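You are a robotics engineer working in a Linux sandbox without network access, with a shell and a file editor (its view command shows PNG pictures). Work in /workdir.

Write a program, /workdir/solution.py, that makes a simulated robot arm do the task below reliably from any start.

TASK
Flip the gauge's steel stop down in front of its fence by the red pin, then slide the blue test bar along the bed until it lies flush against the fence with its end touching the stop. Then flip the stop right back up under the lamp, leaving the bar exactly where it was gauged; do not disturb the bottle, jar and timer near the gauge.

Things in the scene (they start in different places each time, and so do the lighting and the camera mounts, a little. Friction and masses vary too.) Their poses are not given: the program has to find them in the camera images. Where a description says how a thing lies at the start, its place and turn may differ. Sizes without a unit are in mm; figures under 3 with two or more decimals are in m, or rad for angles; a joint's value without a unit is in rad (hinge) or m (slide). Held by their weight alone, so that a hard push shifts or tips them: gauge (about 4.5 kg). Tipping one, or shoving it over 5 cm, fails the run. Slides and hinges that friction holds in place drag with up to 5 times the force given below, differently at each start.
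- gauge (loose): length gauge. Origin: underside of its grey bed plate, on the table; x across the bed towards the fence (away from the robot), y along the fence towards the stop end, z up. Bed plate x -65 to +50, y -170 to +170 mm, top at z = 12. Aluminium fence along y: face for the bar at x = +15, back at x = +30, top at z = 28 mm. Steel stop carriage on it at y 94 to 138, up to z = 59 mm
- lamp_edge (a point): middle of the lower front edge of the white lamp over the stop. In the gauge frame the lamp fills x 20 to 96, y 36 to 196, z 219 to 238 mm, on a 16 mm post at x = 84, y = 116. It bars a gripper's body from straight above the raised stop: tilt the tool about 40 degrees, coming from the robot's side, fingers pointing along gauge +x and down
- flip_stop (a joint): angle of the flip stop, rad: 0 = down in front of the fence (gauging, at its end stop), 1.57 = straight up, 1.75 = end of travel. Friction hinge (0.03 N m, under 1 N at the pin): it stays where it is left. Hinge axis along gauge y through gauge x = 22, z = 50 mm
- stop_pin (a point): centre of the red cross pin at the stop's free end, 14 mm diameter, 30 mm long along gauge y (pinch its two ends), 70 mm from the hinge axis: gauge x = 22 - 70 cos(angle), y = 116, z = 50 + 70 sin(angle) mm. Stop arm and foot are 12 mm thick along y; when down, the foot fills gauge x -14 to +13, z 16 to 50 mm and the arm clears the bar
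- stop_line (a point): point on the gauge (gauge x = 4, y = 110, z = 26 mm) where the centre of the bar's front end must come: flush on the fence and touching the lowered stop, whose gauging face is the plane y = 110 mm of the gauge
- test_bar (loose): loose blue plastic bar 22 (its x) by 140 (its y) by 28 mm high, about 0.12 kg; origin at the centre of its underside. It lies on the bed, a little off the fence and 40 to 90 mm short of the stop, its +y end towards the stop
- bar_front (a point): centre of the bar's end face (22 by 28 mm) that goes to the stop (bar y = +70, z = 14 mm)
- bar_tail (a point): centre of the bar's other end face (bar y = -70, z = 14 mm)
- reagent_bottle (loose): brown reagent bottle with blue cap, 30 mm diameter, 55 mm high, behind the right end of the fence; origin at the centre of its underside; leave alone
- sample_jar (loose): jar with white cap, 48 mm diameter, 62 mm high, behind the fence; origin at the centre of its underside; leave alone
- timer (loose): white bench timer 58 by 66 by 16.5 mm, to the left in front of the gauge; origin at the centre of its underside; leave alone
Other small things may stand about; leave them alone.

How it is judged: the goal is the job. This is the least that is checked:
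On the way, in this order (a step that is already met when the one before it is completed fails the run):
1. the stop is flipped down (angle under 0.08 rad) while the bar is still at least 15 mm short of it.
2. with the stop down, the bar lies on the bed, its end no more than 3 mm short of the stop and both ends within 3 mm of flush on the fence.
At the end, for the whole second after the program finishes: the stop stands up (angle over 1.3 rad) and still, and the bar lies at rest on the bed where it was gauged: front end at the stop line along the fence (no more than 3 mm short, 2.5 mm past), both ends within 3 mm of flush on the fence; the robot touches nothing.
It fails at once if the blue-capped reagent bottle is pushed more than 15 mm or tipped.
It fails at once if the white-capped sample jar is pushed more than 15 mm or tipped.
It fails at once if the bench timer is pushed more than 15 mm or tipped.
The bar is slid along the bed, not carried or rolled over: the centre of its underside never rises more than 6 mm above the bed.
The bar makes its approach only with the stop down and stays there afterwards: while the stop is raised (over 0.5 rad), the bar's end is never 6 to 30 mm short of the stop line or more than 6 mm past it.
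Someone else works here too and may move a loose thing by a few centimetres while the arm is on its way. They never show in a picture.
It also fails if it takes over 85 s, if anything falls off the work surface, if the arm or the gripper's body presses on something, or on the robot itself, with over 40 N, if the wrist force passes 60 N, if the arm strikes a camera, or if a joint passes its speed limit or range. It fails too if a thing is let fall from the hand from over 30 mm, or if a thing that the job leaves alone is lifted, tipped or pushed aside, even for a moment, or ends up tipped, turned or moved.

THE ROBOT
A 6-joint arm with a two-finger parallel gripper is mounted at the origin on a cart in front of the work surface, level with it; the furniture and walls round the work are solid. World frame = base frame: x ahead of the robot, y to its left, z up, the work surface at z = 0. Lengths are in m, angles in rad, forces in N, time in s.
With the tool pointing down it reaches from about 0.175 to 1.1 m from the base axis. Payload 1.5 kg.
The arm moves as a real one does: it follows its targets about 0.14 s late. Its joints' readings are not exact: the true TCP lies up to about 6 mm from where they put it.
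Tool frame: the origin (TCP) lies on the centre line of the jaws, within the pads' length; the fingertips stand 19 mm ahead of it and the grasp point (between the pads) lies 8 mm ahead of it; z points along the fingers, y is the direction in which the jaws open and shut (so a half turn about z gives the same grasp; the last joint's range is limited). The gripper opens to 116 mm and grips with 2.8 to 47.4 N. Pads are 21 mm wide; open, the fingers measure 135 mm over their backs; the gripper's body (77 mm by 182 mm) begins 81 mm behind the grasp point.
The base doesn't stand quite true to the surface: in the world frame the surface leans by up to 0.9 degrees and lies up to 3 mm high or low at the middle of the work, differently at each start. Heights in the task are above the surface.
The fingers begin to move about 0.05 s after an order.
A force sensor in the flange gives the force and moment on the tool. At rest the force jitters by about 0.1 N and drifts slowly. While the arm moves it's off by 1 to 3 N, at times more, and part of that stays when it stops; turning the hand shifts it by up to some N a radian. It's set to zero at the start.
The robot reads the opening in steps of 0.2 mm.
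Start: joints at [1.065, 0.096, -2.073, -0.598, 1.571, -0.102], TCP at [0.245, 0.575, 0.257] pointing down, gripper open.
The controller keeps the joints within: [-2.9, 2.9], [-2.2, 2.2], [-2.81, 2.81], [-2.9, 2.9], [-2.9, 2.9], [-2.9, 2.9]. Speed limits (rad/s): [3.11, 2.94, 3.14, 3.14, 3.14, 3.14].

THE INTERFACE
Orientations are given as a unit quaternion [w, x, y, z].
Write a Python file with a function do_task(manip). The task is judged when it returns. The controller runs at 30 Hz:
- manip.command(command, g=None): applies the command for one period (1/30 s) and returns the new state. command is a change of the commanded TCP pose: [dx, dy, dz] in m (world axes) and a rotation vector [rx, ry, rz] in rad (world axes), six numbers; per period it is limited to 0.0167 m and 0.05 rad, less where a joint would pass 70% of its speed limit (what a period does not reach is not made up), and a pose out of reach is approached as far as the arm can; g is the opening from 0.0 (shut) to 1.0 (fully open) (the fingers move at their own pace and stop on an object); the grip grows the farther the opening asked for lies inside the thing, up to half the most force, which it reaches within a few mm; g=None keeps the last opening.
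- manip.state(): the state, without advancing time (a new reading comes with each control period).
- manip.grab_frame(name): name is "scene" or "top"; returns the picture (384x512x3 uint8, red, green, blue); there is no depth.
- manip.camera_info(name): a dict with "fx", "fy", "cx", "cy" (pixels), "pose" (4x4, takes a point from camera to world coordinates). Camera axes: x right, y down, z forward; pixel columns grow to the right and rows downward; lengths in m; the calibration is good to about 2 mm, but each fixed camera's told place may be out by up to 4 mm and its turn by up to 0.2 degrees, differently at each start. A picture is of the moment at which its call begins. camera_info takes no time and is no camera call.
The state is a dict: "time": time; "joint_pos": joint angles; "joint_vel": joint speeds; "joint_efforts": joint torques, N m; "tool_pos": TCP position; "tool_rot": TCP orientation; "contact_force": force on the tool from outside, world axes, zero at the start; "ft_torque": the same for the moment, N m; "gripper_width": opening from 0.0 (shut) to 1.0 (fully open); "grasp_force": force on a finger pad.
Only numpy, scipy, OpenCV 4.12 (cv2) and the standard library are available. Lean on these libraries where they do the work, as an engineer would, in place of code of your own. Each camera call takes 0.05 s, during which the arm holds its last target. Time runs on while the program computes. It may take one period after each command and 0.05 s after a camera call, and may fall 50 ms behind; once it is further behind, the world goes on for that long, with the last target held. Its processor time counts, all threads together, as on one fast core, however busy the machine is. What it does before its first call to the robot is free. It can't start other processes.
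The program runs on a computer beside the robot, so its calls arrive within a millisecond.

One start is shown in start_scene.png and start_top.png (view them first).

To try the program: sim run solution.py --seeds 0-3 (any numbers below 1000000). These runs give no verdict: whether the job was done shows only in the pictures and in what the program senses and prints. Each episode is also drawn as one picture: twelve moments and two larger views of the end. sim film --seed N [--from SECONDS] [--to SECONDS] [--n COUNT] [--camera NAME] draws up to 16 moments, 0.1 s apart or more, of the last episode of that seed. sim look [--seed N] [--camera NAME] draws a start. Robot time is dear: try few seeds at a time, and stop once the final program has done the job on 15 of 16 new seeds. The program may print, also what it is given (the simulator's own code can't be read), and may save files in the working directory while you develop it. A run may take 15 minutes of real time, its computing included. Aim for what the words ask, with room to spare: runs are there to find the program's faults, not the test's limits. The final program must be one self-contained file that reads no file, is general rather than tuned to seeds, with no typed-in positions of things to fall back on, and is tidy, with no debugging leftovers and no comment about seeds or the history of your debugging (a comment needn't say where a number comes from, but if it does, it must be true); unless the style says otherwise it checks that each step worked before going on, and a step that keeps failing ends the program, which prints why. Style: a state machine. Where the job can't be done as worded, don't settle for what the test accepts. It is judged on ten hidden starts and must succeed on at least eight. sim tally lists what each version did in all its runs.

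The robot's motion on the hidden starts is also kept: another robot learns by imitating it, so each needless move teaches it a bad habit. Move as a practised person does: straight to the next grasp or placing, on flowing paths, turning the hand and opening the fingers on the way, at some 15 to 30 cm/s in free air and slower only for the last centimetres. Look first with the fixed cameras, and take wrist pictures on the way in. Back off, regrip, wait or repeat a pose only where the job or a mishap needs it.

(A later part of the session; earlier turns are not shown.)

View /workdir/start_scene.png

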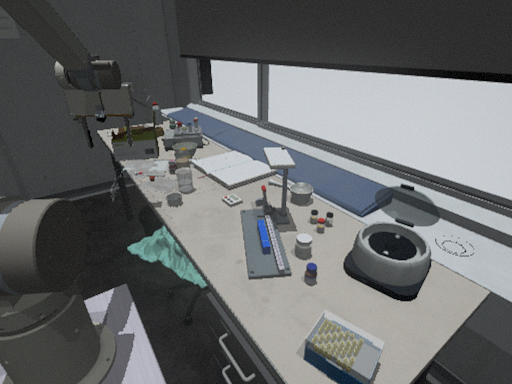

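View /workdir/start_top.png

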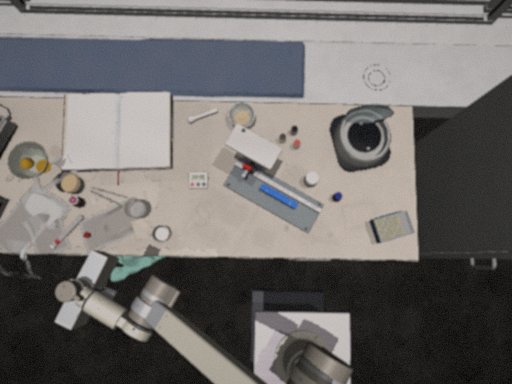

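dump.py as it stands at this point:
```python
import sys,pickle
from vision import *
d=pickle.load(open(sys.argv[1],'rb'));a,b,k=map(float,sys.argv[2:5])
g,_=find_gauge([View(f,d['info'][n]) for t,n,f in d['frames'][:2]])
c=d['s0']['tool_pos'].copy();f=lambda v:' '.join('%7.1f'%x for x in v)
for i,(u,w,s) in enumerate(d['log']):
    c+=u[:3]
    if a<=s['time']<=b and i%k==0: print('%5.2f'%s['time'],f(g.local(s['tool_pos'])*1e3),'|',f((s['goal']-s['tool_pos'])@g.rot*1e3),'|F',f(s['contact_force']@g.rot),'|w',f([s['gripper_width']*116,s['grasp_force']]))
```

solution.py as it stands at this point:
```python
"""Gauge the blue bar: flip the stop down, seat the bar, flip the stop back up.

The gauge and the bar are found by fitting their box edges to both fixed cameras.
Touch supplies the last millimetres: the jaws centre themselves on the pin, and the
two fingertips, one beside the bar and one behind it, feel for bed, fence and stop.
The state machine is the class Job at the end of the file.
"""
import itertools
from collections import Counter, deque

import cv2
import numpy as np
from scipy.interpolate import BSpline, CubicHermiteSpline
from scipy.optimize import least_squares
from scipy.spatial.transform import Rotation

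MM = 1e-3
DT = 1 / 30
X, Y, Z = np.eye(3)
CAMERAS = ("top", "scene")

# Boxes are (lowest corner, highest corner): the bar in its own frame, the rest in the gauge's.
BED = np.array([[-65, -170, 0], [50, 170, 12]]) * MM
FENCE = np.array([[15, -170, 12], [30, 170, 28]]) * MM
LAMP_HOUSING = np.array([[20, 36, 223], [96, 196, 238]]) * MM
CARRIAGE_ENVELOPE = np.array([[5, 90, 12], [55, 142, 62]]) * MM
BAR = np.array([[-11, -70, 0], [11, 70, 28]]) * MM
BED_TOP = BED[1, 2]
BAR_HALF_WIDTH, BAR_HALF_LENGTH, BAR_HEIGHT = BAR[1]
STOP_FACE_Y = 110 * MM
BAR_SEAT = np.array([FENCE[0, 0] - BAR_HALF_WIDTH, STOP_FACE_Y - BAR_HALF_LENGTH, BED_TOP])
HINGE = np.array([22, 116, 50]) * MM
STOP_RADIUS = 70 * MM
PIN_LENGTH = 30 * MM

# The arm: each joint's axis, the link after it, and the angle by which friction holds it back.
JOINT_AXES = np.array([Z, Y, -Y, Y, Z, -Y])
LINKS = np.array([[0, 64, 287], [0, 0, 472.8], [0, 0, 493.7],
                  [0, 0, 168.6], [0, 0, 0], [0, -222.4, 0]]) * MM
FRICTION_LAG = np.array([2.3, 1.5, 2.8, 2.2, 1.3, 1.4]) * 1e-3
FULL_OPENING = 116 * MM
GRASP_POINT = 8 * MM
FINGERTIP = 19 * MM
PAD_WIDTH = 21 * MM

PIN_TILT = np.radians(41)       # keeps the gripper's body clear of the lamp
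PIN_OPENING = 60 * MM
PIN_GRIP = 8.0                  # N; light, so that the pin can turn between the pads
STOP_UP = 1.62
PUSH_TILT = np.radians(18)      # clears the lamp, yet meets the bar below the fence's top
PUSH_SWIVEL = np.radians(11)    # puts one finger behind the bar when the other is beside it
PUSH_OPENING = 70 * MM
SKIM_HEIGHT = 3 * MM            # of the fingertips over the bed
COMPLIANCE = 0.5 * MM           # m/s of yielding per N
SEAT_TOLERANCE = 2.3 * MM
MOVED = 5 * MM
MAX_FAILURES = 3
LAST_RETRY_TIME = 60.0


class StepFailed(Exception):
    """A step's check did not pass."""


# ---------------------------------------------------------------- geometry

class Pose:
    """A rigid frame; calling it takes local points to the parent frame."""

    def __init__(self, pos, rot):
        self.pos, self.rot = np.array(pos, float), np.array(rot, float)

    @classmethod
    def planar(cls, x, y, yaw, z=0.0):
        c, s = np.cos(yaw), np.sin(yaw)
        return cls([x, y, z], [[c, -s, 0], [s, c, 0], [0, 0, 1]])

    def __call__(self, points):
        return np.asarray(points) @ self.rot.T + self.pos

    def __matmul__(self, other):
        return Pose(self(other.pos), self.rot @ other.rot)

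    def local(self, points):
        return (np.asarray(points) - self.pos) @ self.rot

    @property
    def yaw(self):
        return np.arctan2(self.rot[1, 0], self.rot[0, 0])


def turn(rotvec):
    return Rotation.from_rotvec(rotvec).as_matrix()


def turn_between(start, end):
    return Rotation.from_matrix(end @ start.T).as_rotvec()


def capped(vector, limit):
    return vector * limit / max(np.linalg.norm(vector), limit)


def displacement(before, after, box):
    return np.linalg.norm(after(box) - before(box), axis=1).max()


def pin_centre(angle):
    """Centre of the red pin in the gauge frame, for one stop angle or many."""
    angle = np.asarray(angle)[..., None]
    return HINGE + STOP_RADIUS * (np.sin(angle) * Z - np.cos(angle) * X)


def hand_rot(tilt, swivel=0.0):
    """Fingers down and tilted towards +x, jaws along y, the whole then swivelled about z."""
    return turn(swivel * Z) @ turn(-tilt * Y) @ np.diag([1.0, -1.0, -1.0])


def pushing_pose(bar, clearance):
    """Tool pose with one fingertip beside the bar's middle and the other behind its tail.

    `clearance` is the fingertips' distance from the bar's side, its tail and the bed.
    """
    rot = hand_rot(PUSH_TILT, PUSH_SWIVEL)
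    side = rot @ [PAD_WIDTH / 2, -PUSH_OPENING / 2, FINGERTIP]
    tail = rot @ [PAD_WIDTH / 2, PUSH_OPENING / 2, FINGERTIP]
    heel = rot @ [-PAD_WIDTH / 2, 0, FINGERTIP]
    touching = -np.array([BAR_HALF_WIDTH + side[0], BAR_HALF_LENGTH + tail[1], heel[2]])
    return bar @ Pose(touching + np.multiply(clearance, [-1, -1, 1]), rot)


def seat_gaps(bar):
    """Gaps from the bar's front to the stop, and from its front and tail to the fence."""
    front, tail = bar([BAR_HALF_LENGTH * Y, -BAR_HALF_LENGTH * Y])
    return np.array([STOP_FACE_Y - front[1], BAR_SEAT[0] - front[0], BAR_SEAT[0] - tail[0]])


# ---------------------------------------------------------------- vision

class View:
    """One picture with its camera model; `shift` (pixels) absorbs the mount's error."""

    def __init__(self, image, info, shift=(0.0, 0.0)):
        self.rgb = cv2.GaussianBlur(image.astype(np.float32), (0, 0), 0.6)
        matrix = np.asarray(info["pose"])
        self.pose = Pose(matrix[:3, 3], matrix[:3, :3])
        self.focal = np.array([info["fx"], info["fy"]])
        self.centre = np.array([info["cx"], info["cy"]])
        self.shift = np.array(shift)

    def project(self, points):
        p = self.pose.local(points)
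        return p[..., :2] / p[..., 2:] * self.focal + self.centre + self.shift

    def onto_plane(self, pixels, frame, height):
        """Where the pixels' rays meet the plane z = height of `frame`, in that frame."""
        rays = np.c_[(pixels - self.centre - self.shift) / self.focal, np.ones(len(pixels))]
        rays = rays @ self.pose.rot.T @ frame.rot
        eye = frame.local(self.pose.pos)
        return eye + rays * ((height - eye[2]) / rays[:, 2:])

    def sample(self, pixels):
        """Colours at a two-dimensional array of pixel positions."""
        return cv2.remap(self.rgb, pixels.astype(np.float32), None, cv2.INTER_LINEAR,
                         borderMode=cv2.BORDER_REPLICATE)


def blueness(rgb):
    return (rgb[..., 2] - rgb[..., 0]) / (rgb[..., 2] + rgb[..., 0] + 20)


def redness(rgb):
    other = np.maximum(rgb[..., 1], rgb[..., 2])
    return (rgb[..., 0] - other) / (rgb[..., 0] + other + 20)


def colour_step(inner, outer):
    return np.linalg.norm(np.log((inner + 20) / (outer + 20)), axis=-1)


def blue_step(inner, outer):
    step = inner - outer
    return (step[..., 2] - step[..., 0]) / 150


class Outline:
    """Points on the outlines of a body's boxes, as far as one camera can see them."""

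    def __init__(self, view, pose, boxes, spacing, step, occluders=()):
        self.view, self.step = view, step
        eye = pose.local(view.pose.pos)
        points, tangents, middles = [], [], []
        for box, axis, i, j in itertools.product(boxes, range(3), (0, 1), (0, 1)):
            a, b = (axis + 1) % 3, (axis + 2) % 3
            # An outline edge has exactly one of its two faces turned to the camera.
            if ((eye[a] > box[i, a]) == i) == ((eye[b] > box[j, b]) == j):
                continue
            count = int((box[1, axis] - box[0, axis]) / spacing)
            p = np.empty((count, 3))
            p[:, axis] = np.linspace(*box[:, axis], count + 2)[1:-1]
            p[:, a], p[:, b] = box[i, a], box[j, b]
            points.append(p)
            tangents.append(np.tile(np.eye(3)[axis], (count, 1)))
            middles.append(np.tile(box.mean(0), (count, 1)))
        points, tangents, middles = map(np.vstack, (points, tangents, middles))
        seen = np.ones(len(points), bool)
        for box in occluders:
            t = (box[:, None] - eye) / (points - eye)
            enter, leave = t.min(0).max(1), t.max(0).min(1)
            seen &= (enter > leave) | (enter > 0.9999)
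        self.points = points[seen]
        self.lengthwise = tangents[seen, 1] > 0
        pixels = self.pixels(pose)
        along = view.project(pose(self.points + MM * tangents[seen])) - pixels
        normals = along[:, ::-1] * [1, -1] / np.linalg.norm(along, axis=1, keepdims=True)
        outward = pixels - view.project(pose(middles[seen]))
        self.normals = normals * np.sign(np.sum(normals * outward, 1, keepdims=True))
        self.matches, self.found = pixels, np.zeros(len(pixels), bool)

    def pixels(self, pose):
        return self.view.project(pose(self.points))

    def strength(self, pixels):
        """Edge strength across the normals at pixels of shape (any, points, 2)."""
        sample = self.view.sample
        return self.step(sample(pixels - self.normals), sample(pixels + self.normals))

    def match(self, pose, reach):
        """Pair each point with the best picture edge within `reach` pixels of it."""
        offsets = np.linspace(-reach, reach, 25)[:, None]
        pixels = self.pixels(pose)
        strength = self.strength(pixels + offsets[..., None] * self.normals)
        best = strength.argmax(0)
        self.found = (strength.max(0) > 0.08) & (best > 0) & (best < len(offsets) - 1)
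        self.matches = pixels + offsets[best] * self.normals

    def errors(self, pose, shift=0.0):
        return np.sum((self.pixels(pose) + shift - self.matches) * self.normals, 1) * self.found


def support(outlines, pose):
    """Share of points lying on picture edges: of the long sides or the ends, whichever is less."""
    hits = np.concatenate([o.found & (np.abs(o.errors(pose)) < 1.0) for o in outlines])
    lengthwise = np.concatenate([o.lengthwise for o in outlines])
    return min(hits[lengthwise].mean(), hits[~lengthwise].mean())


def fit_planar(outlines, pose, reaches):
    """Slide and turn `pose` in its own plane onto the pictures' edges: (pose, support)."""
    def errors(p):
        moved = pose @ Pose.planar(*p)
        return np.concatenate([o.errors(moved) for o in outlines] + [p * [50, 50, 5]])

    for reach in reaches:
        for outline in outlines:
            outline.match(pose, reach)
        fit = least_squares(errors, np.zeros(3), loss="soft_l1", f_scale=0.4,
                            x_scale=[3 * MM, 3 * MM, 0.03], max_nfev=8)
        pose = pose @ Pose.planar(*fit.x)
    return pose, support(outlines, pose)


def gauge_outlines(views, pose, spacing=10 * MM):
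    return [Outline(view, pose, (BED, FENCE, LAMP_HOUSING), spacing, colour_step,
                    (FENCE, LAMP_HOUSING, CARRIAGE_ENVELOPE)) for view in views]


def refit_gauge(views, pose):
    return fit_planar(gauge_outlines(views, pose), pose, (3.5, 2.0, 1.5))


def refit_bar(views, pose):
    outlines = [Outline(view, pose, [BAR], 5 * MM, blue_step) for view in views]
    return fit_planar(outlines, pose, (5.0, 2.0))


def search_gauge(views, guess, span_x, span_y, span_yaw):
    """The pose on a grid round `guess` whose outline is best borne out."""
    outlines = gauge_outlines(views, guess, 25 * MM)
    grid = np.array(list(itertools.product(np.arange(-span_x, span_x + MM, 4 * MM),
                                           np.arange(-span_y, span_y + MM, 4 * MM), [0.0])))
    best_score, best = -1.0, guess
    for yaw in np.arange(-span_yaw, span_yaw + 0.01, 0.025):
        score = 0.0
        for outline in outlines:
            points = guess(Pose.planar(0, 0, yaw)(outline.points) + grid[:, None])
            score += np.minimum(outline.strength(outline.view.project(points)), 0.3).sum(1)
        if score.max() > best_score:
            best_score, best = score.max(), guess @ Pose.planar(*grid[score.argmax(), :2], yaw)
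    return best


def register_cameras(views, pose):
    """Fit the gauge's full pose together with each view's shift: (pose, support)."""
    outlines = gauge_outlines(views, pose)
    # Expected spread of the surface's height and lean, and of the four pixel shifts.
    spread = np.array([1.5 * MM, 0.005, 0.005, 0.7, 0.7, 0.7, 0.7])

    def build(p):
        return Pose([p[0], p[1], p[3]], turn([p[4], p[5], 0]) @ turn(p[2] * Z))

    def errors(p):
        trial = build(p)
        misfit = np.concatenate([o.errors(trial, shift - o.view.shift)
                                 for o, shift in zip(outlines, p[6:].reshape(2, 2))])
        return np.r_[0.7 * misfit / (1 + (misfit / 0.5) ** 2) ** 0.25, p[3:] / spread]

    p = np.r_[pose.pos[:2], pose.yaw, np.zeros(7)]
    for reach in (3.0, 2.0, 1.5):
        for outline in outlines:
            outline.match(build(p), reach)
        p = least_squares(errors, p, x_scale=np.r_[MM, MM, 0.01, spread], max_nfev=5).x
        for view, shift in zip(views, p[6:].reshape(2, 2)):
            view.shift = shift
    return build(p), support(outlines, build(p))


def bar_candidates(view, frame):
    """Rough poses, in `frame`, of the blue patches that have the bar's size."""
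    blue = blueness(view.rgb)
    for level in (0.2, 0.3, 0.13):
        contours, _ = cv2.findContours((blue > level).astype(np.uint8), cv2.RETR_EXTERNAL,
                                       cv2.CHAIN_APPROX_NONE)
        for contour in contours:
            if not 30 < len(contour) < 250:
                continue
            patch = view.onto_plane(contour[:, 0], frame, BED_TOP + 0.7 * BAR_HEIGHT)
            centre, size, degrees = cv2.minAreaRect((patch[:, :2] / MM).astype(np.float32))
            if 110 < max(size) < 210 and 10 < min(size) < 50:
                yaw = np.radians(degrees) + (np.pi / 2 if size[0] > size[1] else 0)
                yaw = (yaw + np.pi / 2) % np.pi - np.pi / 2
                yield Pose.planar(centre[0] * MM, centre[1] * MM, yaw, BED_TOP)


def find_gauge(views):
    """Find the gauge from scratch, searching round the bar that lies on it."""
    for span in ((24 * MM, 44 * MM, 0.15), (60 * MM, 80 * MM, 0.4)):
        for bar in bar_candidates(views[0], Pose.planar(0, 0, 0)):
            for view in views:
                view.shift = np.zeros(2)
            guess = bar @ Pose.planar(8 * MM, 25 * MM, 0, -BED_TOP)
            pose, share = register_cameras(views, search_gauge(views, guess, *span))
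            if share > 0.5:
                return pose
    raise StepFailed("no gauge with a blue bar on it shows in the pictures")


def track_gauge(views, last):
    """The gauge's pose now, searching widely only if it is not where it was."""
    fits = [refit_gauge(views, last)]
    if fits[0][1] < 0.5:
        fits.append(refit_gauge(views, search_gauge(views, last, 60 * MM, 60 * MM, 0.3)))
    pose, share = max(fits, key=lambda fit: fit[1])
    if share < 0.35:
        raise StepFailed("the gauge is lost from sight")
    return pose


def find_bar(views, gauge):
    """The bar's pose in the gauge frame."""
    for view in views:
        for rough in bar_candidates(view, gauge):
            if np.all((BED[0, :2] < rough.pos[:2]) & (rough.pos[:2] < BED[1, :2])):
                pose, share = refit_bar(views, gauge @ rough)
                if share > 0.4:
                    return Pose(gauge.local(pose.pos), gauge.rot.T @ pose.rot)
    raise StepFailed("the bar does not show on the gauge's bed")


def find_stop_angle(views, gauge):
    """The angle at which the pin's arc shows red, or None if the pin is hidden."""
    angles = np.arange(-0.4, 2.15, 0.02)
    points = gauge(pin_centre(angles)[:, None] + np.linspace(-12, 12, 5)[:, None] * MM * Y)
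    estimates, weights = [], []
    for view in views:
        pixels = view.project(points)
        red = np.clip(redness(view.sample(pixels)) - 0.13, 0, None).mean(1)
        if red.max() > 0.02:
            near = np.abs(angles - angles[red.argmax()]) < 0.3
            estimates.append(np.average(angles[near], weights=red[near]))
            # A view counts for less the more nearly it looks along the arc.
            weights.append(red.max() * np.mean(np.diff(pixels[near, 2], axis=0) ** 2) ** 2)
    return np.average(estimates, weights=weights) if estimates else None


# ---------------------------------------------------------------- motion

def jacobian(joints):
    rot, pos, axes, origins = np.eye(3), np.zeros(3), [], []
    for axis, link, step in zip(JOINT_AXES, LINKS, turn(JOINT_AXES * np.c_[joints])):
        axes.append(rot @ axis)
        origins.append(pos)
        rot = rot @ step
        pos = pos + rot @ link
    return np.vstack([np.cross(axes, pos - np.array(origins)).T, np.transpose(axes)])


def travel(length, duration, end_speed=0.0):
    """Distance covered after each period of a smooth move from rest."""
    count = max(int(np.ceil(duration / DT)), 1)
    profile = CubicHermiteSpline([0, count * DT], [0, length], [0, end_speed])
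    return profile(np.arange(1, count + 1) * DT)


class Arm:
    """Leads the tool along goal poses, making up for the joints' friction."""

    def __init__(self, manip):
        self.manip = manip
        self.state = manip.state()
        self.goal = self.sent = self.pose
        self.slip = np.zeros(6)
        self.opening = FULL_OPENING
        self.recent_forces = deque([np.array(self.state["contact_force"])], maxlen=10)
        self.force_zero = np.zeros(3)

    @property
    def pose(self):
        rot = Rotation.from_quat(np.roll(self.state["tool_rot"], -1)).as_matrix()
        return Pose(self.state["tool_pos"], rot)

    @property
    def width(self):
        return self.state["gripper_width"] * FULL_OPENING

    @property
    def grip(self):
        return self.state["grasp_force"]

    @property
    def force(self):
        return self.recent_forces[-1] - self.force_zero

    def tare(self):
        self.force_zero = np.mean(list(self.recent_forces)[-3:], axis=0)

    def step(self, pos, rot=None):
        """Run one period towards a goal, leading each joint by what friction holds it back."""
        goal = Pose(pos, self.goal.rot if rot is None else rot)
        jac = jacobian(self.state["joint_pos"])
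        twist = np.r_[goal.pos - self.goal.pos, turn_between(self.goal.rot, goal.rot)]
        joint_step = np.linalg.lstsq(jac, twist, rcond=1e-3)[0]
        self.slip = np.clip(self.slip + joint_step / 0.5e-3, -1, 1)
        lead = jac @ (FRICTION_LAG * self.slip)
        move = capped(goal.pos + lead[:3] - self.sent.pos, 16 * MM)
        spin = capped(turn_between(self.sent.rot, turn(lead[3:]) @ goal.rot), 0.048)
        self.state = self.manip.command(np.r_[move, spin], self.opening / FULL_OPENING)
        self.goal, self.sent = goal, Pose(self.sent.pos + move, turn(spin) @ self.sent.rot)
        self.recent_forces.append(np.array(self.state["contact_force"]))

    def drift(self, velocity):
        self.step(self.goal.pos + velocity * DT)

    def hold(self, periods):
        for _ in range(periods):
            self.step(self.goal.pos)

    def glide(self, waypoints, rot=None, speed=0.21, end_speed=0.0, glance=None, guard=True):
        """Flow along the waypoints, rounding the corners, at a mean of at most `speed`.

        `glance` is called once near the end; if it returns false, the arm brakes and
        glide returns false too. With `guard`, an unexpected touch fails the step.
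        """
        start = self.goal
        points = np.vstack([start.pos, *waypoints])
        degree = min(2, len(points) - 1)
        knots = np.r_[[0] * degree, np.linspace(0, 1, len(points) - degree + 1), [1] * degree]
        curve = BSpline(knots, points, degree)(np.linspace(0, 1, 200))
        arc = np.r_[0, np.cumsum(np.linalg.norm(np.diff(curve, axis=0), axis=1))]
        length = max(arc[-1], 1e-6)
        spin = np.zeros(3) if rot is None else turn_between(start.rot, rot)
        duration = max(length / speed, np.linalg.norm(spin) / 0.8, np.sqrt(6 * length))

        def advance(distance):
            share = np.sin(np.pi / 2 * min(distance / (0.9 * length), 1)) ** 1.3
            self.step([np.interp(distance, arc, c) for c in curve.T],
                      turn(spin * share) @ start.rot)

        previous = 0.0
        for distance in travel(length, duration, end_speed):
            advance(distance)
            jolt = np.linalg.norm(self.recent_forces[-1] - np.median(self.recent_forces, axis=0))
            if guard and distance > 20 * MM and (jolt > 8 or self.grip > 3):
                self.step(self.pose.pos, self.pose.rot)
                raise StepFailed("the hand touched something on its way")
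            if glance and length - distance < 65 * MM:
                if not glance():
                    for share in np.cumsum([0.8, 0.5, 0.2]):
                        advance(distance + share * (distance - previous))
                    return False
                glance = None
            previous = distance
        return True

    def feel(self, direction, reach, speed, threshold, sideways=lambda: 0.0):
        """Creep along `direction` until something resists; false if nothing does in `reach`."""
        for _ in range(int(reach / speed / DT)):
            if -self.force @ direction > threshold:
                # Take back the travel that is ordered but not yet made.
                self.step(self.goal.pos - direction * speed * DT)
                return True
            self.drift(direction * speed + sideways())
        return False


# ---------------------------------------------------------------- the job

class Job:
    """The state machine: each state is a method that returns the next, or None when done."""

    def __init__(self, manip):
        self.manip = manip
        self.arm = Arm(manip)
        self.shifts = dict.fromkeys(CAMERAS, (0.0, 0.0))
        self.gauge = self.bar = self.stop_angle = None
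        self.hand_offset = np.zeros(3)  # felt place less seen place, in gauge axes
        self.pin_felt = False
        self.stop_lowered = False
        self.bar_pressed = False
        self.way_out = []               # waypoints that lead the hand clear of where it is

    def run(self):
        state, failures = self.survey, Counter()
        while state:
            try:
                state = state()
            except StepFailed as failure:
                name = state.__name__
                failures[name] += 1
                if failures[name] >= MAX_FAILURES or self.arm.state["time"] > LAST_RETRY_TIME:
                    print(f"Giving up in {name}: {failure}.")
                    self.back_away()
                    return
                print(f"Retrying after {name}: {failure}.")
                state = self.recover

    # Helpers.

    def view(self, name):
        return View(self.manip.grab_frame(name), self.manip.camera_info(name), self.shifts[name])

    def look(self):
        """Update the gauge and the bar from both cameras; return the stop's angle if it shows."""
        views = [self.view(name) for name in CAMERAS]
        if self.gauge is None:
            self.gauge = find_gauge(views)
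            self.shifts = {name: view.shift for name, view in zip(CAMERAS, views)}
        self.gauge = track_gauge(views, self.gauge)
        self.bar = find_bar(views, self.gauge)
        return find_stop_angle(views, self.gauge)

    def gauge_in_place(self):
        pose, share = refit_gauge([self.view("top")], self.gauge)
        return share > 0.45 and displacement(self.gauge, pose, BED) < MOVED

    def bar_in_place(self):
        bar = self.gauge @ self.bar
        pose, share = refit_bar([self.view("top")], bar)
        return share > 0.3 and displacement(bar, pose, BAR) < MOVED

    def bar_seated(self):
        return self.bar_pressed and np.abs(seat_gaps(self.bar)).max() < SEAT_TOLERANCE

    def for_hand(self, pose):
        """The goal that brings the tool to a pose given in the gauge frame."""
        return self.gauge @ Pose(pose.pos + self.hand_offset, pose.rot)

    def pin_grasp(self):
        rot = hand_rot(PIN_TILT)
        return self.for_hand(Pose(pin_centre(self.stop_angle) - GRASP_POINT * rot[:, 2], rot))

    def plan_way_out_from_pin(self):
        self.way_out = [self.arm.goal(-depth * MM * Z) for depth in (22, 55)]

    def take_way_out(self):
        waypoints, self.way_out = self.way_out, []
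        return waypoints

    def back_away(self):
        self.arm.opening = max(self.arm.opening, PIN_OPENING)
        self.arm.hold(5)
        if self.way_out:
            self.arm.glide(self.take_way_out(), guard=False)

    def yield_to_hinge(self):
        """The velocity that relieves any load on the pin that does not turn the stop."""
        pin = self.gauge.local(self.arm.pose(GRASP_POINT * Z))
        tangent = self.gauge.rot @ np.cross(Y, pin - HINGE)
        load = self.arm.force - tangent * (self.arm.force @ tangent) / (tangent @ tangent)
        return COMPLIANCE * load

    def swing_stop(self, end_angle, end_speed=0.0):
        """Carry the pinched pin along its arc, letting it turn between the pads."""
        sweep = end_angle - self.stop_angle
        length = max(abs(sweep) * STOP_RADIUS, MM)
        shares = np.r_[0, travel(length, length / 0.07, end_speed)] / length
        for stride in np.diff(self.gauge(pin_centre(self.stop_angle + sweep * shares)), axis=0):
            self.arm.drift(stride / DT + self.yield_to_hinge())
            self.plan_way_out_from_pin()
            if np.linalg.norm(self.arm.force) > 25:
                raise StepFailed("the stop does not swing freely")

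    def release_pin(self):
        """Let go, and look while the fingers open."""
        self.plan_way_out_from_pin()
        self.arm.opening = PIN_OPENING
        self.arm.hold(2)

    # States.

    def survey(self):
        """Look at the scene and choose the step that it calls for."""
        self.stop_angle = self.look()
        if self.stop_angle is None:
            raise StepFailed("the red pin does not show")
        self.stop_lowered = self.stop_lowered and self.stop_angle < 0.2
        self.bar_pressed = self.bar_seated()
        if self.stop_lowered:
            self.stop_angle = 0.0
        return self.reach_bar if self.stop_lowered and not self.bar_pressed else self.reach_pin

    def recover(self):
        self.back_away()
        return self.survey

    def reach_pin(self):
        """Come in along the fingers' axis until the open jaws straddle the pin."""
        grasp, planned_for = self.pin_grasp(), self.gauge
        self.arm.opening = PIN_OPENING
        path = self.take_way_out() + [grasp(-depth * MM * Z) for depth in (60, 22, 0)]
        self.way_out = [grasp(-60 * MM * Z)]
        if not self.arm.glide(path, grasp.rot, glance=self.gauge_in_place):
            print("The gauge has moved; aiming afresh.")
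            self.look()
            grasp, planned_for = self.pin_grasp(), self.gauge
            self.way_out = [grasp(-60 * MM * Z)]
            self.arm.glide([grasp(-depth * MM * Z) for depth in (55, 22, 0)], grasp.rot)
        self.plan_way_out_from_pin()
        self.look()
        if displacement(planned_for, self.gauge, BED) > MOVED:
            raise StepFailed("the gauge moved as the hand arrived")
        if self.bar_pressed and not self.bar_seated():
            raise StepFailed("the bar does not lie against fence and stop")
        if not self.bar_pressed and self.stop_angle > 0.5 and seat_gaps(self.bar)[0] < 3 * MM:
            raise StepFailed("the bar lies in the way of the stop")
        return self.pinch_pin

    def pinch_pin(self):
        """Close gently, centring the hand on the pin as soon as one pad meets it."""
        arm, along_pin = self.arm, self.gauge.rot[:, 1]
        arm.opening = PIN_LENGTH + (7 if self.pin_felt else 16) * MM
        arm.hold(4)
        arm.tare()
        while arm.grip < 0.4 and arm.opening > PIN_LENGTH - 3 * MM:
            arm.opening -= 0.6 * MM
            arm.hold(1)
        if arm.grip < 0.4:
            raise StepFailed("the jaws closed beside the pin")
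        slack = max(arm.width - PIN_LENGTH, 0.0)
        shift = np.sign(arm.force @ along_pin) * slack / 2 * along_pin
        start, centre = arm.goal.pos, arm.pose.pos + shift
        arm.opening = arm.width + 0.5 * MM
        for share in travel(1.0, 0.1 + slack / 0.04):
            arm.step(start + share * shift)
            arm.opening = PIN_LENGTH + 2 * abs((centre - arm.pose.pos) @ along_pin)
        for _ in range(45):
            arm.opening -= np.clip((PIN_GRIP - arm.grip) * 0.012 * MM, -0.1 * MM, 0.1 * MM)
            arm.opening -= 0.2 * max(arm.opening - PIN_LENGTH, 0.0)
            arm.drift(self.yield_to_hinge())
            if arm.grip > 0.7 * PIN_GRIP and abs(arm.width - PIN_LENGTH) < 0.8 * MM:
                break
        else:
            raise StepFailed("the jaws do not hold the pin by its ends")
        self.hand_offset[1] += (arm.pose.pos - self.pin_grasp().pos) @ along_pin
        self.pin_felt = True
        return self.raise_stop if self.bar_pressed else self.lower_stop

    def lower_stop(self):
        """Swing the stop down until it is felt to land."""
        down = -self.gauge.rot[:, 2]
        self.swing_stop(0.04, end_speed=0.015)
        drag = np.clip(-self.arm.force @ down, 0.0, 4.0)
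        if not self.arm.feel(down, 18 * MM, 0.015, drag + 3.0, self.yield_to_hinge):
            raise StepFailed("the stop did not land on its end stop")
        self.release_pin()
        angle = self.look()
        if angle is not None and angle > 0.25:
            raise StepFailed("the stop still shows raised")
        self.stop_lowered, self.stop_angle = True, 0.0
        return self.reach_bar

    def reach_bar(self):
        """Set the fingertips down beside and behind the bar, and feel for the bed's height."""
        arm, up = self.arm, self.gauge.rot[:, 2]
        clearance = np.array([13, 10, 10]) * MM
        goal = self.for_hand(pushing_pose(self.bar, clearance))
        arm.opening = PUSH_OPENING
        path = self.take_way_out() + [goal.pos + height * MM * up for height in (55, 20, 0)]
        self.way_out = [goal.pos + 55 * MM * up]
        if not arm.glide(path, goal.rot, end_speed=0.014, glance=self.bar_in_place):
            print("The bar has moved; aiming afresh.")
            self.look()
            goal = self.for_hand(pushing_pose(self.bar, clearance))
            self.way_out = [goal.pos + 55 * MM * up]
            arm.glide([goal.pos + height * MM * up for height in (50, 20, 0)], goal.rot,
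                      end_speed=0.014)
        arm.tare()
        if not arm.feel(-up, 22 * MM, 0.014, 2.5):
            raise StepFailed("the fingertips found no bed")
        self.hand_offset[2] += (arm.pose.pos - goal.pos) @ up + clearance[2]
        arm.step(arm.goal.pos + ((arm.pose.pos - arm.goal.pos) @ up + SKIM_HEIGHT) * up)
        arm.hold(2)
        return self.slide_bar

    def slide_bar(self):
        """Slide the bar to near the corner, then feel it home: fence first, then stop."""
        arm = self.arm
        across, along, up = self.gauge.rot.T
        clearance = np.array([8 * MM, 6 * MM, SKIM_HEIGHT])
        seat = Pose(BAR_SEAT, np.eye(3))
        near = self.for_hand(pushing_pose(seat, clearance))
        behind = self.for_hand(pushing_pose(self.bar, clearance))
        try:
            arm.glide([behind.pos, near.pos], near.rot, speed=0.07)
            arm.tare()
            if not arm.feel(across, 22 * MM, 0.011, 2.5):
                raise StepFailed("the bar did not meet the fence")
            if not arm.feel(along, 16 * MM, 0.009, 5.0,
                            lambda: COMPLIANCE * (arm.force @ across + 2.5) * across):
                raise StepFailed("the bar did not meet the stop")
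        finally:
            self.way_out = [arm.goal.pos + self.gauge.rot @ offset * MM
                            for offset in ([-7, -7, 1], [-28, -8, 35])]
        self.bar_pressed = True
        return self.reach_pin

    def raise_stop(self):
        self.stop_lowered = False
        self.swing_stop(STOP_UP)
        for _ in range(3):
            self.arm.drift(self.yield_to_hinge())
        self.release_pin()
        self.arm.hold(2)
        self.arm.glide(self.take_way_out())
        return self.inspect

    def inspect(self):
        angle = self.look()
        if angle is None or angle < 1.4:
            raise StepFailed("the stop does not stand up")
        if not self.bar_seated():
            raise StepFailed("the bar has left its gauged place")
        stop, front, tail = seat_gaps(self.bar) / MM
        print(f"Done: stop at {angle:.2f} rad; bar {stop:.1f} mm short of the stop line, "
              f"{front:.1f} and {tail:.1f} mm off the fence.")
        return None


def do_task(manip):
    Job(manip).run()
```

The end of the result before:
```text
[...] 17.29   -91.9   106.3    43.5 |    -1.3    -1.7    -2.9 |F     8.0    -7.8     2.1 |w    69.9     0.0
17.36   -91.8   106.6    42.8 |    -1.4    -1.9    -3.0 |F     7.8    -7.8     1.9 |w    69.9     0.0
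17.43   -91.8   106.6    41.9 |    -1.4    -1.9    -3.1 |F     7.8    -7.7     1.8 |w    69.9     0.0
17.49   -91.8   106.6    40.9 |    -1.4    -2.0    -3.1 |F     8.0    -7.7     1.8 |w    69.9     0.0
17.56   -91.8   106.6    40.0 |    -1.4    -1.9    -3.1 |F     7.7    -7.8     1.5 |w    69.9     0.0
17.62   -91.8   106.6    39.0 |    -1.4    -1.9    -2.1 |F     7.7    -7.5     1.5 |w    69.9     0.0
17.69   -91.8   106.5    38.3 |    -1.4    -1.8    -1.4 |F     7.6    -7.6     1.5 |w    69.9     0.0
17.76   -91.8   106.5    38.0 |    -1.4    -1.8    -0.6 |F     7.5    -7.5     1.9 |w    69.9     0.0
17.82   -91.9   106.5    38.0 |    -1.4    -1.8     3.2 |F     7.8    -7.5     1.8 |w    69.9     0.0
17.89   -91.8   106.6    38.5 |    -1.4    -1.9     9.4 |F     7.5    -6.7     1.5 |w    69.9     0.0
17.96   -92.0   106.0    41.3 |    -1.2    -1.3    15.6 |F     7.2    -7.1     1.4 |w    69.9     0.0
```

```bash
cd /workdir; cat > e2.py <<'E'
exec(open('ed.py').read())
rep("PIN_OPENING = 60 * MM\n","")
rep("PUSH_OPENING = 70 * MM\n","")
s=s.replace("PUSH_OPENING","OPENING")
rep("PIN_TILT = ","OPENING = 70 * MM               # straddles the pin, and spans the bar's tail and middle\nPIN_TILT = ")
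rep("np.radians(11)    #","np.radians(10)    #")
rep("COMPLIANCE = 0.5","COMPLIANCE = 0.7")
rep("FULL_OPENING = 116","FOLLOWING_DELAY = 0.14\nFULL_OPENING = 116")
rep("BSpline, CubicHermiteSpline","BPoly, BSpline")
rep("CubicHermiteSpline([0, count * DT], [0, length], [0, end_speed])","BPoly.from_derivatives([0, count * DT], [[0, 0], [length, end_speed, 0]])")
rep("of a smooth move from rest.","of a move from rest that ends gently.")
rep("speed=0.21","speed=0.18");rep("np.sqrt(6 * length)","np.sqrt(11 * length)");rep("(spin) / 0.8","(spin) / 0.7")
between("    def feel(","\n\n# ------",'''    def feel(self, direction, reach, speed, threshold, sideways=lambda: 0.0):
        """Creep along `direction` until something resists; false if nothing does in `reach`."""
        for _ in range(int(reach / speed / DT)):
            if -self.force @ direction > threshold:
                # Take back the travel that is ordered but not yet made.
                self.step(self.goal.pos - direction * speed * FOLLOWING_DELAY)
                return True
            self.drift(direction * speed + sideways())
        return False
''')
between("    def back_away(","    def yield_to",'''    def back_away(self):
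        if not self.way_out:
            self.plan_way_out_backwards()
        self.arm.opening = OPENING
        self.arm.hold(5)
        self.arm.glide(self.take_way_out(), guard=False)

''')
s=s.replace("plan_way_out_from_pin","plan_way_out_backwards")
rep("""                    self.back_away()
                    return
""","""                    if state != self.survey:
                        self.back_away()
                    return
""")
rep("state = self.recover","state = self.survey if state in (self.survey, self.inspect) else self.recover")
s=re.sub(r" +self.way_out = \[(grasp|goal).*\n","",s)
rep("            self.plan_way_out_backwards()\n            if np","            if np")
rep("""        self.plan_way_out_backwards()
        self.look()
""","""        self.arm.opening = PIN_LENGTH + (9 if self.pin_felt else 18) * MM
        self.arm.hold(1)
        self.look()
""")
rep("""        arm.opening = PIN_LENGTH + (7 if self.pin_felt else 16) * MM
        arm.hold(4)
""","        arm.hold(3)\n")
s=s.replace("PIN_OPENING","OPENING")
rep("        arm.opening = OPENING\n        path = self.take_way_out() + [goal","        path = self.take_way_out() + [goal")
rep('''        """Let go, and look while the fingers open."""\n''',"")
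rep("length / 0.07","length / 0.06")
rep("speed=0.07)","speed=0.055)")
between("            if not arm.feel(along,","        self.bar_pressed = True",'''            arm.step(arm.goal.pos - 1 * MM * across)
            arm.hold(2)
            if not arm.feel(along, 16 * MM, 0.009, 3.5,
                            lambda: COMPLIANCE * min(arm.force @ across, 0.0) * across):
                raise StepFailed("the bar did not meet the stop")
        finally:
            self.way_out = [arm.goal.pos + self.gauge.rot @ offset * MM
                            for offset in ([-3, -9, 0], [-28, -10, 35])]
''')
save()
E
python3 e2.py; cat solution.py tracer.py harness.py > dev.py; sim run dev.py --seeds 0; python3 dump.py data/r_0.36087.pkl 3.8 18 3
```

```text
seed 0: ran (27.52 s, 0.14 s of it while the program computed)
  peaks (forces smoothed over 0.04 s; joint_speed as a share of its limit): {'wrist_N': 13.88, 'joint_speed': 0.35}
  printed:
       look 0.0 [500.7, 144.0, 0.9] -37.0 gaps [43.6  8.4  6. ] ang 1.43
       look 3.1 [500.5, 143.4, 0.9] -36.99 gaps [43.1  8.3  6.3] ang 1.43
    reach_pin 0.2-3.2  [0. 0. 0.]
    pinch_pin 3.2-4.9 F 8.2 [0.  0.5 0. ]
       look 7.0 [499.8, 143.8, 0.9] -36.69 gaps [43.   8.6  5.8] ang 0.12
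    lower_stop 4.9-7.1 F 16.0 [0.  0.5 0. ]
    reach_bar 7.1-9.6  [0.  0.5 4.1]
    slide_bar 9.6-12.6 F 7.5 [0.  0.5 4.1]
       look 14.3 [499.7, 143.4, 0.9] -36.58 gaps [-1.6  0.3  2.8] ang 0.11
    reach_pin 12.6-14.4  [0.  0.5 4.1]
    Retrying after reach_pin: the bar does not lie against fence and stop.
    recover 14.4-15.3 F 2.6 [0.  0.5 4.1]
       look 15.3 [499.7, 143.5, 0.9] -36.59 gaps [-1.3  0.3  2.7] ang 0.08
    reach_bar 15.4-17.9  [0.  0.5 4.6]
    slide_bar 17.9-20.4 F 7.3 [0.  0.5 4.6]
       look 22.0 [499.6, 143.5, 0.9] -36.5 gaps [-2.3 -0.3  1. ] ang 0.11
    reach_pin 20.4-22.1  [0.  0.5 4.6]
    pinch_pin 22.1-23.1 F 5.8 [0.  2.1 4.6]
    raise_stop 23.1-26.1 F 10.1 [0.  2.1 4.6]
       look 26.1 [499.7, 143.2, 0.9] -36.51 gaps [-1.6  0.5  1.2] ang 1.55
    Done: stop at 1.55 rad; bar -1.6 mm short of the stop line, 0.5 and 1.2 mm off the fence.
    /workdir/data/r_0.36087.pkl
seed 0 drawn, picture: /workdir/pics/film_12_0.png
1 run
 3.88     8.9   117.4   126.6 |    -1.6    -1.3    -1.3 |F     7.2    -3.9     3.9 |w    38.6     0.0
 3.98     8.9   117.4   126.6 |    -1.7    -1.3    -1.3 |F     7.2    -3.8     4.1 |w    36.8     0.0
 4.08     8.9   117.4   126.6 |    -1.6    -1.3    -1.3 |F     6.9    -3.9     4.0 |w    35.0     0.0
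 4.17     8.9   117.4   126.6 |    -1.6    -1.3    -1.3 |F     6.9    -3.8     4.0 |w    33.2     0.0
 4.28     8.9   117.3   126.6 |    -1.7    -1.4    -1.3 |F     5.0    -9.8     6.6 |w    31.5     3.0
 4.38     8.9   117.4   126.6 |    -1.7    -2.2    -1.3 |F     7.3    -6.7     4.7 |w    31.8     1.4
 4.47     9.1   117.3   126.7 |    -1.8    -2.3    -1.3 |F     5.2    -6.4     3.5 |w    31.8     1.5
 4.58     9.0   116.6   126.5 |    -1.8    -1.7    -1.1 |F     7.0    -3.8     3.8 |w    30.9     0.0
 4.67     8.6   116.0   126.1 |    -1.4    -1.0    -0.6 |F     8.6     1.3     3.8 |w    30.4     2.6
 4.78     8.5   116.0   126.1 |    -1.3    -0.6    -0.6 |F     8.7     3.1     4.5 |w    30.1     3.6
 4.88     8.5   116.0   126.0 |    -1.3    -0.1    -0.6 |F     8.8     4.2     4.3 |w    29.9     6.3
 4.97     8.5   116.0   126.1 |    -3.0     0.5    -0.8 |F     8.8     4.3     4.1 |w    29.9     8.5
 5.08     8.0   116.1   126.0 |    -7.2     0.9    -1.7 |F     9.9     0.4     3.1 |w    29.9     8.4
 5.17     5.4   116.4   125.5 |   -11.3     0.8    -3.1 |F    10.2    -3.8     5.4 |w    29.9     8.5
 5.28    -1.5   116.4   123.5 |   -12.1     0.8    -4.3 |F    10.2    -3.1     5.2 |w    29.9     8.5
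 5.38   -10.9   116.4   120.0 |   -10.9     0.9    -5.5 |F    12.1    -1.1    -0.8 |w    29.9     8.7
 5.47   -19.7   116.2   116.8 |    -9.4     1.3    -8.7 |F    13.0    -3.3    -0.4 |w    29.9     9.1
 5.58   -27.3   116.3   111.8 |    -8.3     1.2   -10.8 |F    10.6    -5.7     3.9 |w    29.9     9.2
 5.67   -34.2   116.5   105.3 |    -6.8     0.8   -11.6 |F     6.8    -9.7     9.1 |w    29.9     9.0
 5.78   -40.7   116.4    97.1 |    -4.7     0.5   -10.4 |F     8.4    -6.8     6.6 |w    29.9     8.8
 5.88   -45.3   116.4    89.7 |    -2.9     0.3    -9.6 |F     9.3    -6.3     6.3 |w    29.9     8.8
 5.97   -48.8   116.3    82.5 |    -1.2     0.4    -8.4 |F    11.3    -0.6     5.5 |w    29.9     8.7
 6.08   -51.2   116.3    76.2 |     0.2     0.8    -7.1 |F     9.2     1.1     6.0 |w    29.9     8.6
 6.17   -52.7   116.4    70.7 |     1.1     0.9    -5.4 |F     6.9    -2.1     7.0 |w    29.9     8.6
 6.28   -53.4   116.6    66.1 |     1.3     0.7    -3.7 |F     4.2    -6.0     6.8 |w    29.9     8.7
 6.38   -53.7   116.8    62.8 |     1.2     0.3    -2.5 |F     3.6    -8.5     6.4 |w    29.9     8.8
 6.47   -53.9   116.8    60.5 |     1.0    -0.0    -1.9 |F     4.5    -8.0     6.9 |w    29.9     8.6
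 6.58   -54.0   116.8    59.1 |     0.9    -0.4    -2.0 |F     4.8    -9.3     6.5 |w    29.9     8.7
 6.67   -54.0   116.8    57.8 |     0.8    -0.8    -2.2 |F     5.5    -8.5     6.7 |w    29.9     8.5
 6.78   -54.0   116.8    56.6 |     0.7    -1.1    -2.5 |F     5.5    -9.0     6.4 |w    29.9     8.5
 6.88   -54.0   116.8    55.3 |     0.6    -1.5    -2.7 |F     6.1    -8.6     6.5 |w    29.9     8.4
 6.97   -53.9   116.9    54.8 |     0.5    -1.7    -0.6 |F    -1.8   -11.5    14.7 |w    29.9     8.5
 7.17   -53.9   117.0    54.6 |    -0.9    -1.7     1.2 |F     6.6    -3.7     4.2 |w    48.4     0.0
 7.28   -55.4   117.0    54.6 |    -6.2    -1.8     9.1 |F     7.7    -3.7     3.0 |w    61.4     0.0
 7.38   -61.2   116.4    59.5 |   -11.5    -1.1    17.0 |F     8.1    -3.4     2.9 |w    68.9     0.0
 7.47   -71.1   116.0    70.3 |   -10.7    -9.6    19.9 |F     6.9    -3.2     2.8 |w    69.9     0.0
 7.58   -80.1   112.4    85.8 |     2.5   -29.7     8.7 |F     6.6    -1.6     2.9 |w    69.9     0.0
 7.67   -81.2    96.0    95.7 |    10.4   -38.4     0.5 |F     5.9    -3.1     3.7 |w    69.9     0.0
 7.78   -76.1    70.6    97.2 |    13.0   -38.0    -0.3 |F     6.8    -2.9     3.0 |w    69.9     0.0
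 7.88   -68.7    44.4    97.1 |    13.2   -35.7    -0.2 |F     7.1    -2.1     3.1 |w    69.9     0.0
 7.97   -60.6    19.8    97.4 |    12.2   -33.3    -1.6 |F     7.3    -3.5     2.2 |w    69.9     0.0
 8.07   -52.9    -2.9    97.2 |    10.8   -30.2    -4.1 |F     7.3    -2.0     2.0 |w    69.9     0.0
 8.22   -44.7   -29.1    94.4 |     7.6   -19.8    -7.4 |F     7.2    -2.8     2.8 |w    69.9     0.0
 8.32   -40.0   -40.2    91.7 |     3.9   -11.9   -18.2 |F     8.7    -4.1     3.2 |w    69.9     0.0
 8.43   -36.5   -45.8    83.4 |     0.4    -6.4   -21.1 |F     8.5    -2.9     3.1 |w    69.9     0.0
 8.53   -37.3   -48.8    70.2 |     1.2    -3.3   -16.1 |F     7.3    -2.5     1.5 |w    69.9     0.0
 8.62   -39.3   -51.2    58.9 |     3.2    -0.9   -10.1 |F     8.3    -3.7     1.1 |w    69.9     0.0
 8.72   -39.4   -51.3    52.2 |     3.4    -0.9    -6.6 |F     7.9    -2.5     2.0 |w    69.9     0.0
 8.82   -37.8   -50.3    48.6 |     1.8    -1.8    -4.8 |F     7.5    -2.7     1.4 |w    69.9     0.0
 8.93   -36.3   -50.0    46.3 |     0.3    -2.2    -4.0 |F     7.6    -3.1     2.3 |w    69.9     0.0
 9.03   -35.5   -50.1    44.7 |    -0.6    -2.1    -3.8 |F     7.7    -3.2     2.3 |w    69.9     0.0
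 9.12   -35.0   -50.2    43.2 |    -1.0    -1.9    -3.7 |F     7.6    -3.0     2.4 |w    69.9     0.0
 9.22   -34.9   -50.3    41.6 |    -1.2    -1.8    -3.5 |F     7.6    -3.3     1.9 |w    69.9     0.0
 9.32   -34.8   -50.3    40.0 |    -1.3    -1.8    -3.3 |F     7.7    -2.7     2.2 |w    69.9     0.0
 9.43   -34.8   -50.3    38.5 |    -1.2    -1.8    -3.2 |F     7.7    -2.8     2.3 |w    69.9     0.0
 9.53   -34.7   -50.2    37.4 |    -1.4    -1.9    -1.0 |F     5.2    -5.7     8.6 |w    69.9     3.4
 9.62   -34.5   -50.0    37.7 |    -1.5    -2.1     2.6 |F     8.0    -2.6     2.9 |w    69.9     0.3
 9.72   -34.4   -49.8    39.4 |     0.0     0.2     0.9 |F     7.8    -3.1     1.5 |w    69.9     0.0
 9.82   -34.3   -49.7    40.2 |     2.4     7.3     0.2 |F     7.8    -3.3     1.7 |w    69.9     0.0
 9.93   -32.3   -46.2    40.0 |     2.5    12.9     0.3 |F     7.7    -3.4     1.4 |w    69.9     0.0
10.03   -29.2   -36.6    40.8 |     1.2    12.7    -0.5 |F     6.9    -3.0     0.2 |w    69.9     0.1
10.12   -27.1   -25.6    41.9 |     0.4     9.8    -1.6 |F     7.7    -2.6     1.0 |w    69.9     0.1
10.22   -25.9   -16.1    42.8 |     0.1     6.3    -2.5 |F     6.9    -3.3     1.8 |w    69.9     0.1
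10.32   -25.2    -9.0    43.6 |    -0.1     2.8    -3.2 |F     7.9    -3.0     2.0 |w    69.9     0.1
10.43   -24.8    -4.7    43.3 |    -0.2     0.0    -2.9 |F     8.0    -3.1     2.3 |w    69.9     0.1
10.53   -24.9    -3.0    42.2 |    -0.1    -1.5    -1.9 |F     7.7    -3.4     2.2 |w    69.9     0.2
10.62   -25.0    -2.7    41.4 |     1.1    -1.7    -1.0 |F     7.8    -3.4     2.3 |w    69.9     0.1
10.72   -24.9    -2.6    40.9 |     2.0    -1.8    -0.6 |F     7.7    -3.7     2.3 |w    69.9     0.2
10.82   -23.9    -2.6    40.8 |     2.2    -1.9    -0.4 |F     7.7    -3.5     2.0 |w    69.9     0.0
10.93   -22.2    -2.7    40.7 |     1.6    -1.7    -0.4 |F     7.7    -3.1     1.6 |w    69.9     0.0
11.03   -20.4    -3.0    40.7 |     0.9    -1.4    -0.4 |F     7.6    -3.0     1.9 |w    69.9     0.0
11.12   -18.9    -3.4    40.7 |     0.5    -1.1    -0.3 |F     7.6    -3.3     1.6 |w    69.9     0.0
11.22   -17.6    -3.5    40.7 |     0.3    -0.9    -0.3 |F     7.6    -3.0     1.7 |w    69.9     0.0
11.32   -16.4    -3.6    40.7 |     0.1    -0.8    -0.3 |F     7.1    -3.4     1.5 |w    69.9     0.0
11.43   -15.2    -3.6    40.7 |     0.1    -0.8    -0.3 |F     7.5    -3.2     1.4 |w    69.9     0.1
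11.53   -14.2    -3.6    40.6 |     0.2    -0.8    -0.3 |F     7.0    -3.1     1.7 |w    69.9     0.3
11.62   -13.7    -3.6    40.4 |    -1.1    -0.8    -0.1 |F     1.8    -4.1     5.6 |w    69.9     2.8
11.72   -13.7    -3.6    40.4 |    -2.2    -0.8    -0.1 |F     1.6    -3.9     5.6 |w    69.9     2.8
11.82   -13.7    -3.6    40.4 |    -2.6     0.0    -0.1 |F     1.4    -3.9     5.9 |w    69.9     3.1
11.93   -13.9    -3.5    40.5 |    -2.8     0.9    -0.1 |F     3.6    -4.8     4.1 |w    69.9     2.0
12.03   -14.4    -3.4    40.3 |    -2.4     1.7     0.1 |F     7.6    -3.6     1.5 |w    69.9     0.1
12.12   -15.2    -1.9    40.3 |    -1.6     1.1     0.0 |F     8.1    -3.3     1.6 |w    69.9     0.1
12.22   -15.9    -0.1    40.6 |    -1.0     0.2    -0.2 |F     7.4    -3.2     1.6 |w    69.9     0.1
12.32   -16.5     1.3    40.7 |    -0.4    -0.3    -0.4 |F     7.4    -3.2     1.5 |w    69.9     0.1
12.43   -16.8     2.4    40.9 |    -0.1    -0.5    -0.5 |F     7.5    -3.1     1.3 |w    69.9     0.1
12.53   -16.9     3.1    40.8 |     0.0    -0.3    -0.5 |F     7.8    -5.5     1.2 |w    70.1     1.3
12.62   -17.0     3.3    40.7 |     0.1    -1.2    -0.3 |F     8.2    -8.6     2.7 |w    70.1     2.8
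12.72   -17.0     3.3    40.7 |    -2.1    -5.3     0.9 |F     8.0    -8.5     2.9 |w    70.1     2.8
12.82   -17.6     2.3    41.9 |    -9.4    -9.0     8.7 |F     8.7    -2.5     1.2 |w    70.1     0.0
12.93   -23.2    -2.7    48.6 |   -15.0    -2.2    16.5 |F     9.1    -3.5     1.0 |w    69.9     0.0
13.03   -34.0    -4.7    60.2 |   -15.7    15.4    16.1 |F     8.8    -5.3     1.6 |w    69.9     0.0
13.12   -44.8     5.5    73.2 |   -15.1    25.9    11.0 |F     7.8    -4.3     3.8 |w    69.9     0.0
13.22   -56.1    22.8    82.9 |   -13.1    30.8     7.4 |F     7.5    -4.8     2.8 |w    69.9     0.0
13.32   -66.1    44.9    90.7 |   -11.3    30.6     4.4 |F     8.3    -4.1     3.2 |w    69.9     0.0
13.43   -75.2    67.3    95.9 |    -8.4    28.8     1.9 |F     7.0    -3.0     4.2 |w    69.9     0.0
13.57   -85.1    97.1   100.7 |     1.0    17.0    -6.0 |F     7.1    -3.6     3.4 |w    69.9     0.0
13.68   -85.1   109.9   100.3 |    10.9     5.7   -17.4 |F     6.3    -3.0     5.8 |w    69.9     0.0
13.78   -79.9   116.5    90.9 |    13.8    -0.8   -17.3 |F     6.7    -3.6     5.0 |w    69.9     0.0
13.88   -72.9   117.5    79.8 |    12.5    -1.8   -12.8 |F     6.3    -3.8     3.7 |w    69.9     0.0
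13.97   -65.6   116.8    71.5 |     8.9    -1.1    -8.6 |F     6.2    -4.4     5.2 |w    69.9     0.0
14.07   -59.4   116.7    66.1 |     4.5    -1.0    -5.3 |F     7.1    -3.6     4.3 |w    69.9     0.0
14.18   -55.5   116.9    63.2 |     1.2    -1.2    -3.1 |F     6.8    -3.8     4.1 |w    69.9     0.0
14.28   -53.7   117.0    62.0 |    -0.6    -1.3    -1.9 |F     7.1    -4.1     4.0 |w    69.9     0.0
14.47   -53.0   117.3    61.8 |    -1.3    -1.5    -1.7 |F     7.0    -4.0     4.1 |w    60.7     0.0
14.57   -53.0   117.3    61.6 |    -1.7    -1.6    -1.1 |F     7.0    -4.1     4.2 |w    68.6     0.0
14.68   -53.0   117.3    61.6 |    -6.1    -1.6     3.9 |F     7.0    -4.1     3.6 |w    69.8     0.0
14.78   -55.1   117.3    63.5 |   -11.3    -1.6    10.4 |F     8.0    -3.8     3.8 |w    69.9     0.0
14.88   -62.2   116.2    70.4 |   -12.1    -0.6    12.6 |F     8.0    -4.4     2.8 |w    69.9     0.0
14.97   -71.2   115.8    80.4 |   -10.1    -0.2    10.7 |F     6.6    -3.9     3.6 |w    69.9     0.0
15.07   -78.9   116.2    89.8 |    -7.5    -0.6     7.2 |F     6.8    -3.9     4.4 |w    69.9     0.0
15.18   -85.1   116.2    96.6 |    -4.2    -0.6     3.7 |F     6.9    -3.7     4.2 |w    69.9     0.0
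15.28   -89.1   115.8   100.5 |    -1.2    -0.3     1.0 |F     7.4    -3.9     3.8 |w    69.9     0.0
15.47   -91.6   115.0   101.8 |     1.5     0.1    -0.2 |F     7.3    -4.0     3.4 |w    69.9     0.0
15.57   -91.8   114.3   101.4 |     4.9    -6.0     0.2 |F     7.4    -3.9     4.4 |w    69.9     0.0
15.68   -90.8   110.0   100.4 |    10.0   -14.5     1.2 |F     7.3    -2.5     3.5 |w    69.9     0.0
15.78   -85.6    99.5   100.4 |    12.7   -20.8     1.0 |F     6.7    -2.6     3.3 |w    69.9     0.0
15.88   -78.3    84.1    99.8 |    14.4   -24.2     1.0 |F     7.4    -2.8     3.1 |w    69.9     0.0
15.97   -69.5    65.8    99.4 |    14.8   -25.5     0.1 |F     6.9    -2.7     2.4 |w    69.9     0.0
16.07   -59.4    47.5   100.5 |    13.6   -25.8    -3.0 |F     8.3    -3.0     3.5 |w    69.9     0.0
16.23   -45.3    20.2    99.3 |     7.5   -15.4    -5.3 |F     9.0    -3.8     2.1 |w    69.9     0.0
16.32   -39.6     8.1    96.9 |     7.4   -15.0   -11.7 |F     8.1    -2.8     3.0 |w    69.9     0.0
16.43   -34.9    -2.0    90.7 |     2.6    -4.9   -18.8 |F     7.9    -4.5     2.6 |w    69.9     0.0
16.52   -32.1    -5.1    80.9 |    -0.1    -1.8   -19.0 |F     7.8    -2.6     2.9 |w    69.9     0.0
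16.62   -33.4    -8.0    67.5 |     1.2     1.1   -12.6 |F     7.7    -3.0     1.3 |w    69.9     0.0
16.73   -34.7    -9.2    57.9 |     2.4     2.3    -7.2 |F     7.3    -2.7     1.3 |w    69.9     0.0
16.82   -33.7    -7.7    52.9 |     1.5     0.8    -4.5 |F     7.9    -2.8     2.1 |w    69.9     0.0
16.93   -32.5    -6.0    50.4 |     0.2    -0.9    -3.5 |F     8.2    -3.0     1.8 |w    69.9     0.0
17.02   -31.5    -5.4    49.0 |    -0.7    -1.5    -3.6 |F     7.8    -3.4     2.3 |w    69.9     0.0
17.12   -31.1    -5.2    47.7 |    -1.2    -1.6    -3.7 |F     7.7    -3.1     2.6 |w    69.9     0.0
17.23   -30.9    -5.2    46.3 |    -1.3    -1.7    -3.6 |F     8.0    -3.3     2.0 |w    69.9     0.0
17.32   -30.9    -5.2    44.7 |    -1.4    -1.7    -3.4 |F     7.6    -3.2     1.7 |w    69.9     0.0
17.43   -30.8    -5.2    43.2 |    -1.4    -1.7    -3.3 |F     7.8    -3.3     1.8 |w    69.9     0.0
17.52   -30.8    -5.2    41.7 |    -1.4    -1.7    -3.2 |F     7.6    -3.2     1.7 |w    69.9     0.0
17.62   -30.8    -5.2    40.2 |    -1.4    -1.7    -3.1 |F     7.7    -3.2     1.5 |w    69.9     0.0
17.73   -30.8    -5.2    38.8 |    -1.4    -1.7    -3.1 |F     7.3    -3.3     1.7 |w    69.9     0.0
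17.82   -30.7    -5.0    37.8 |    -1.6    -1.9    -1.1 |F     3.9    -7.5    11.4 |w    69.9     4.7
17.93   -30.5    -4.8    38.1 |    -1.7    -2.1     2.7 |F     6.8    -3.6     3.2 |w    69.9     0.6
```

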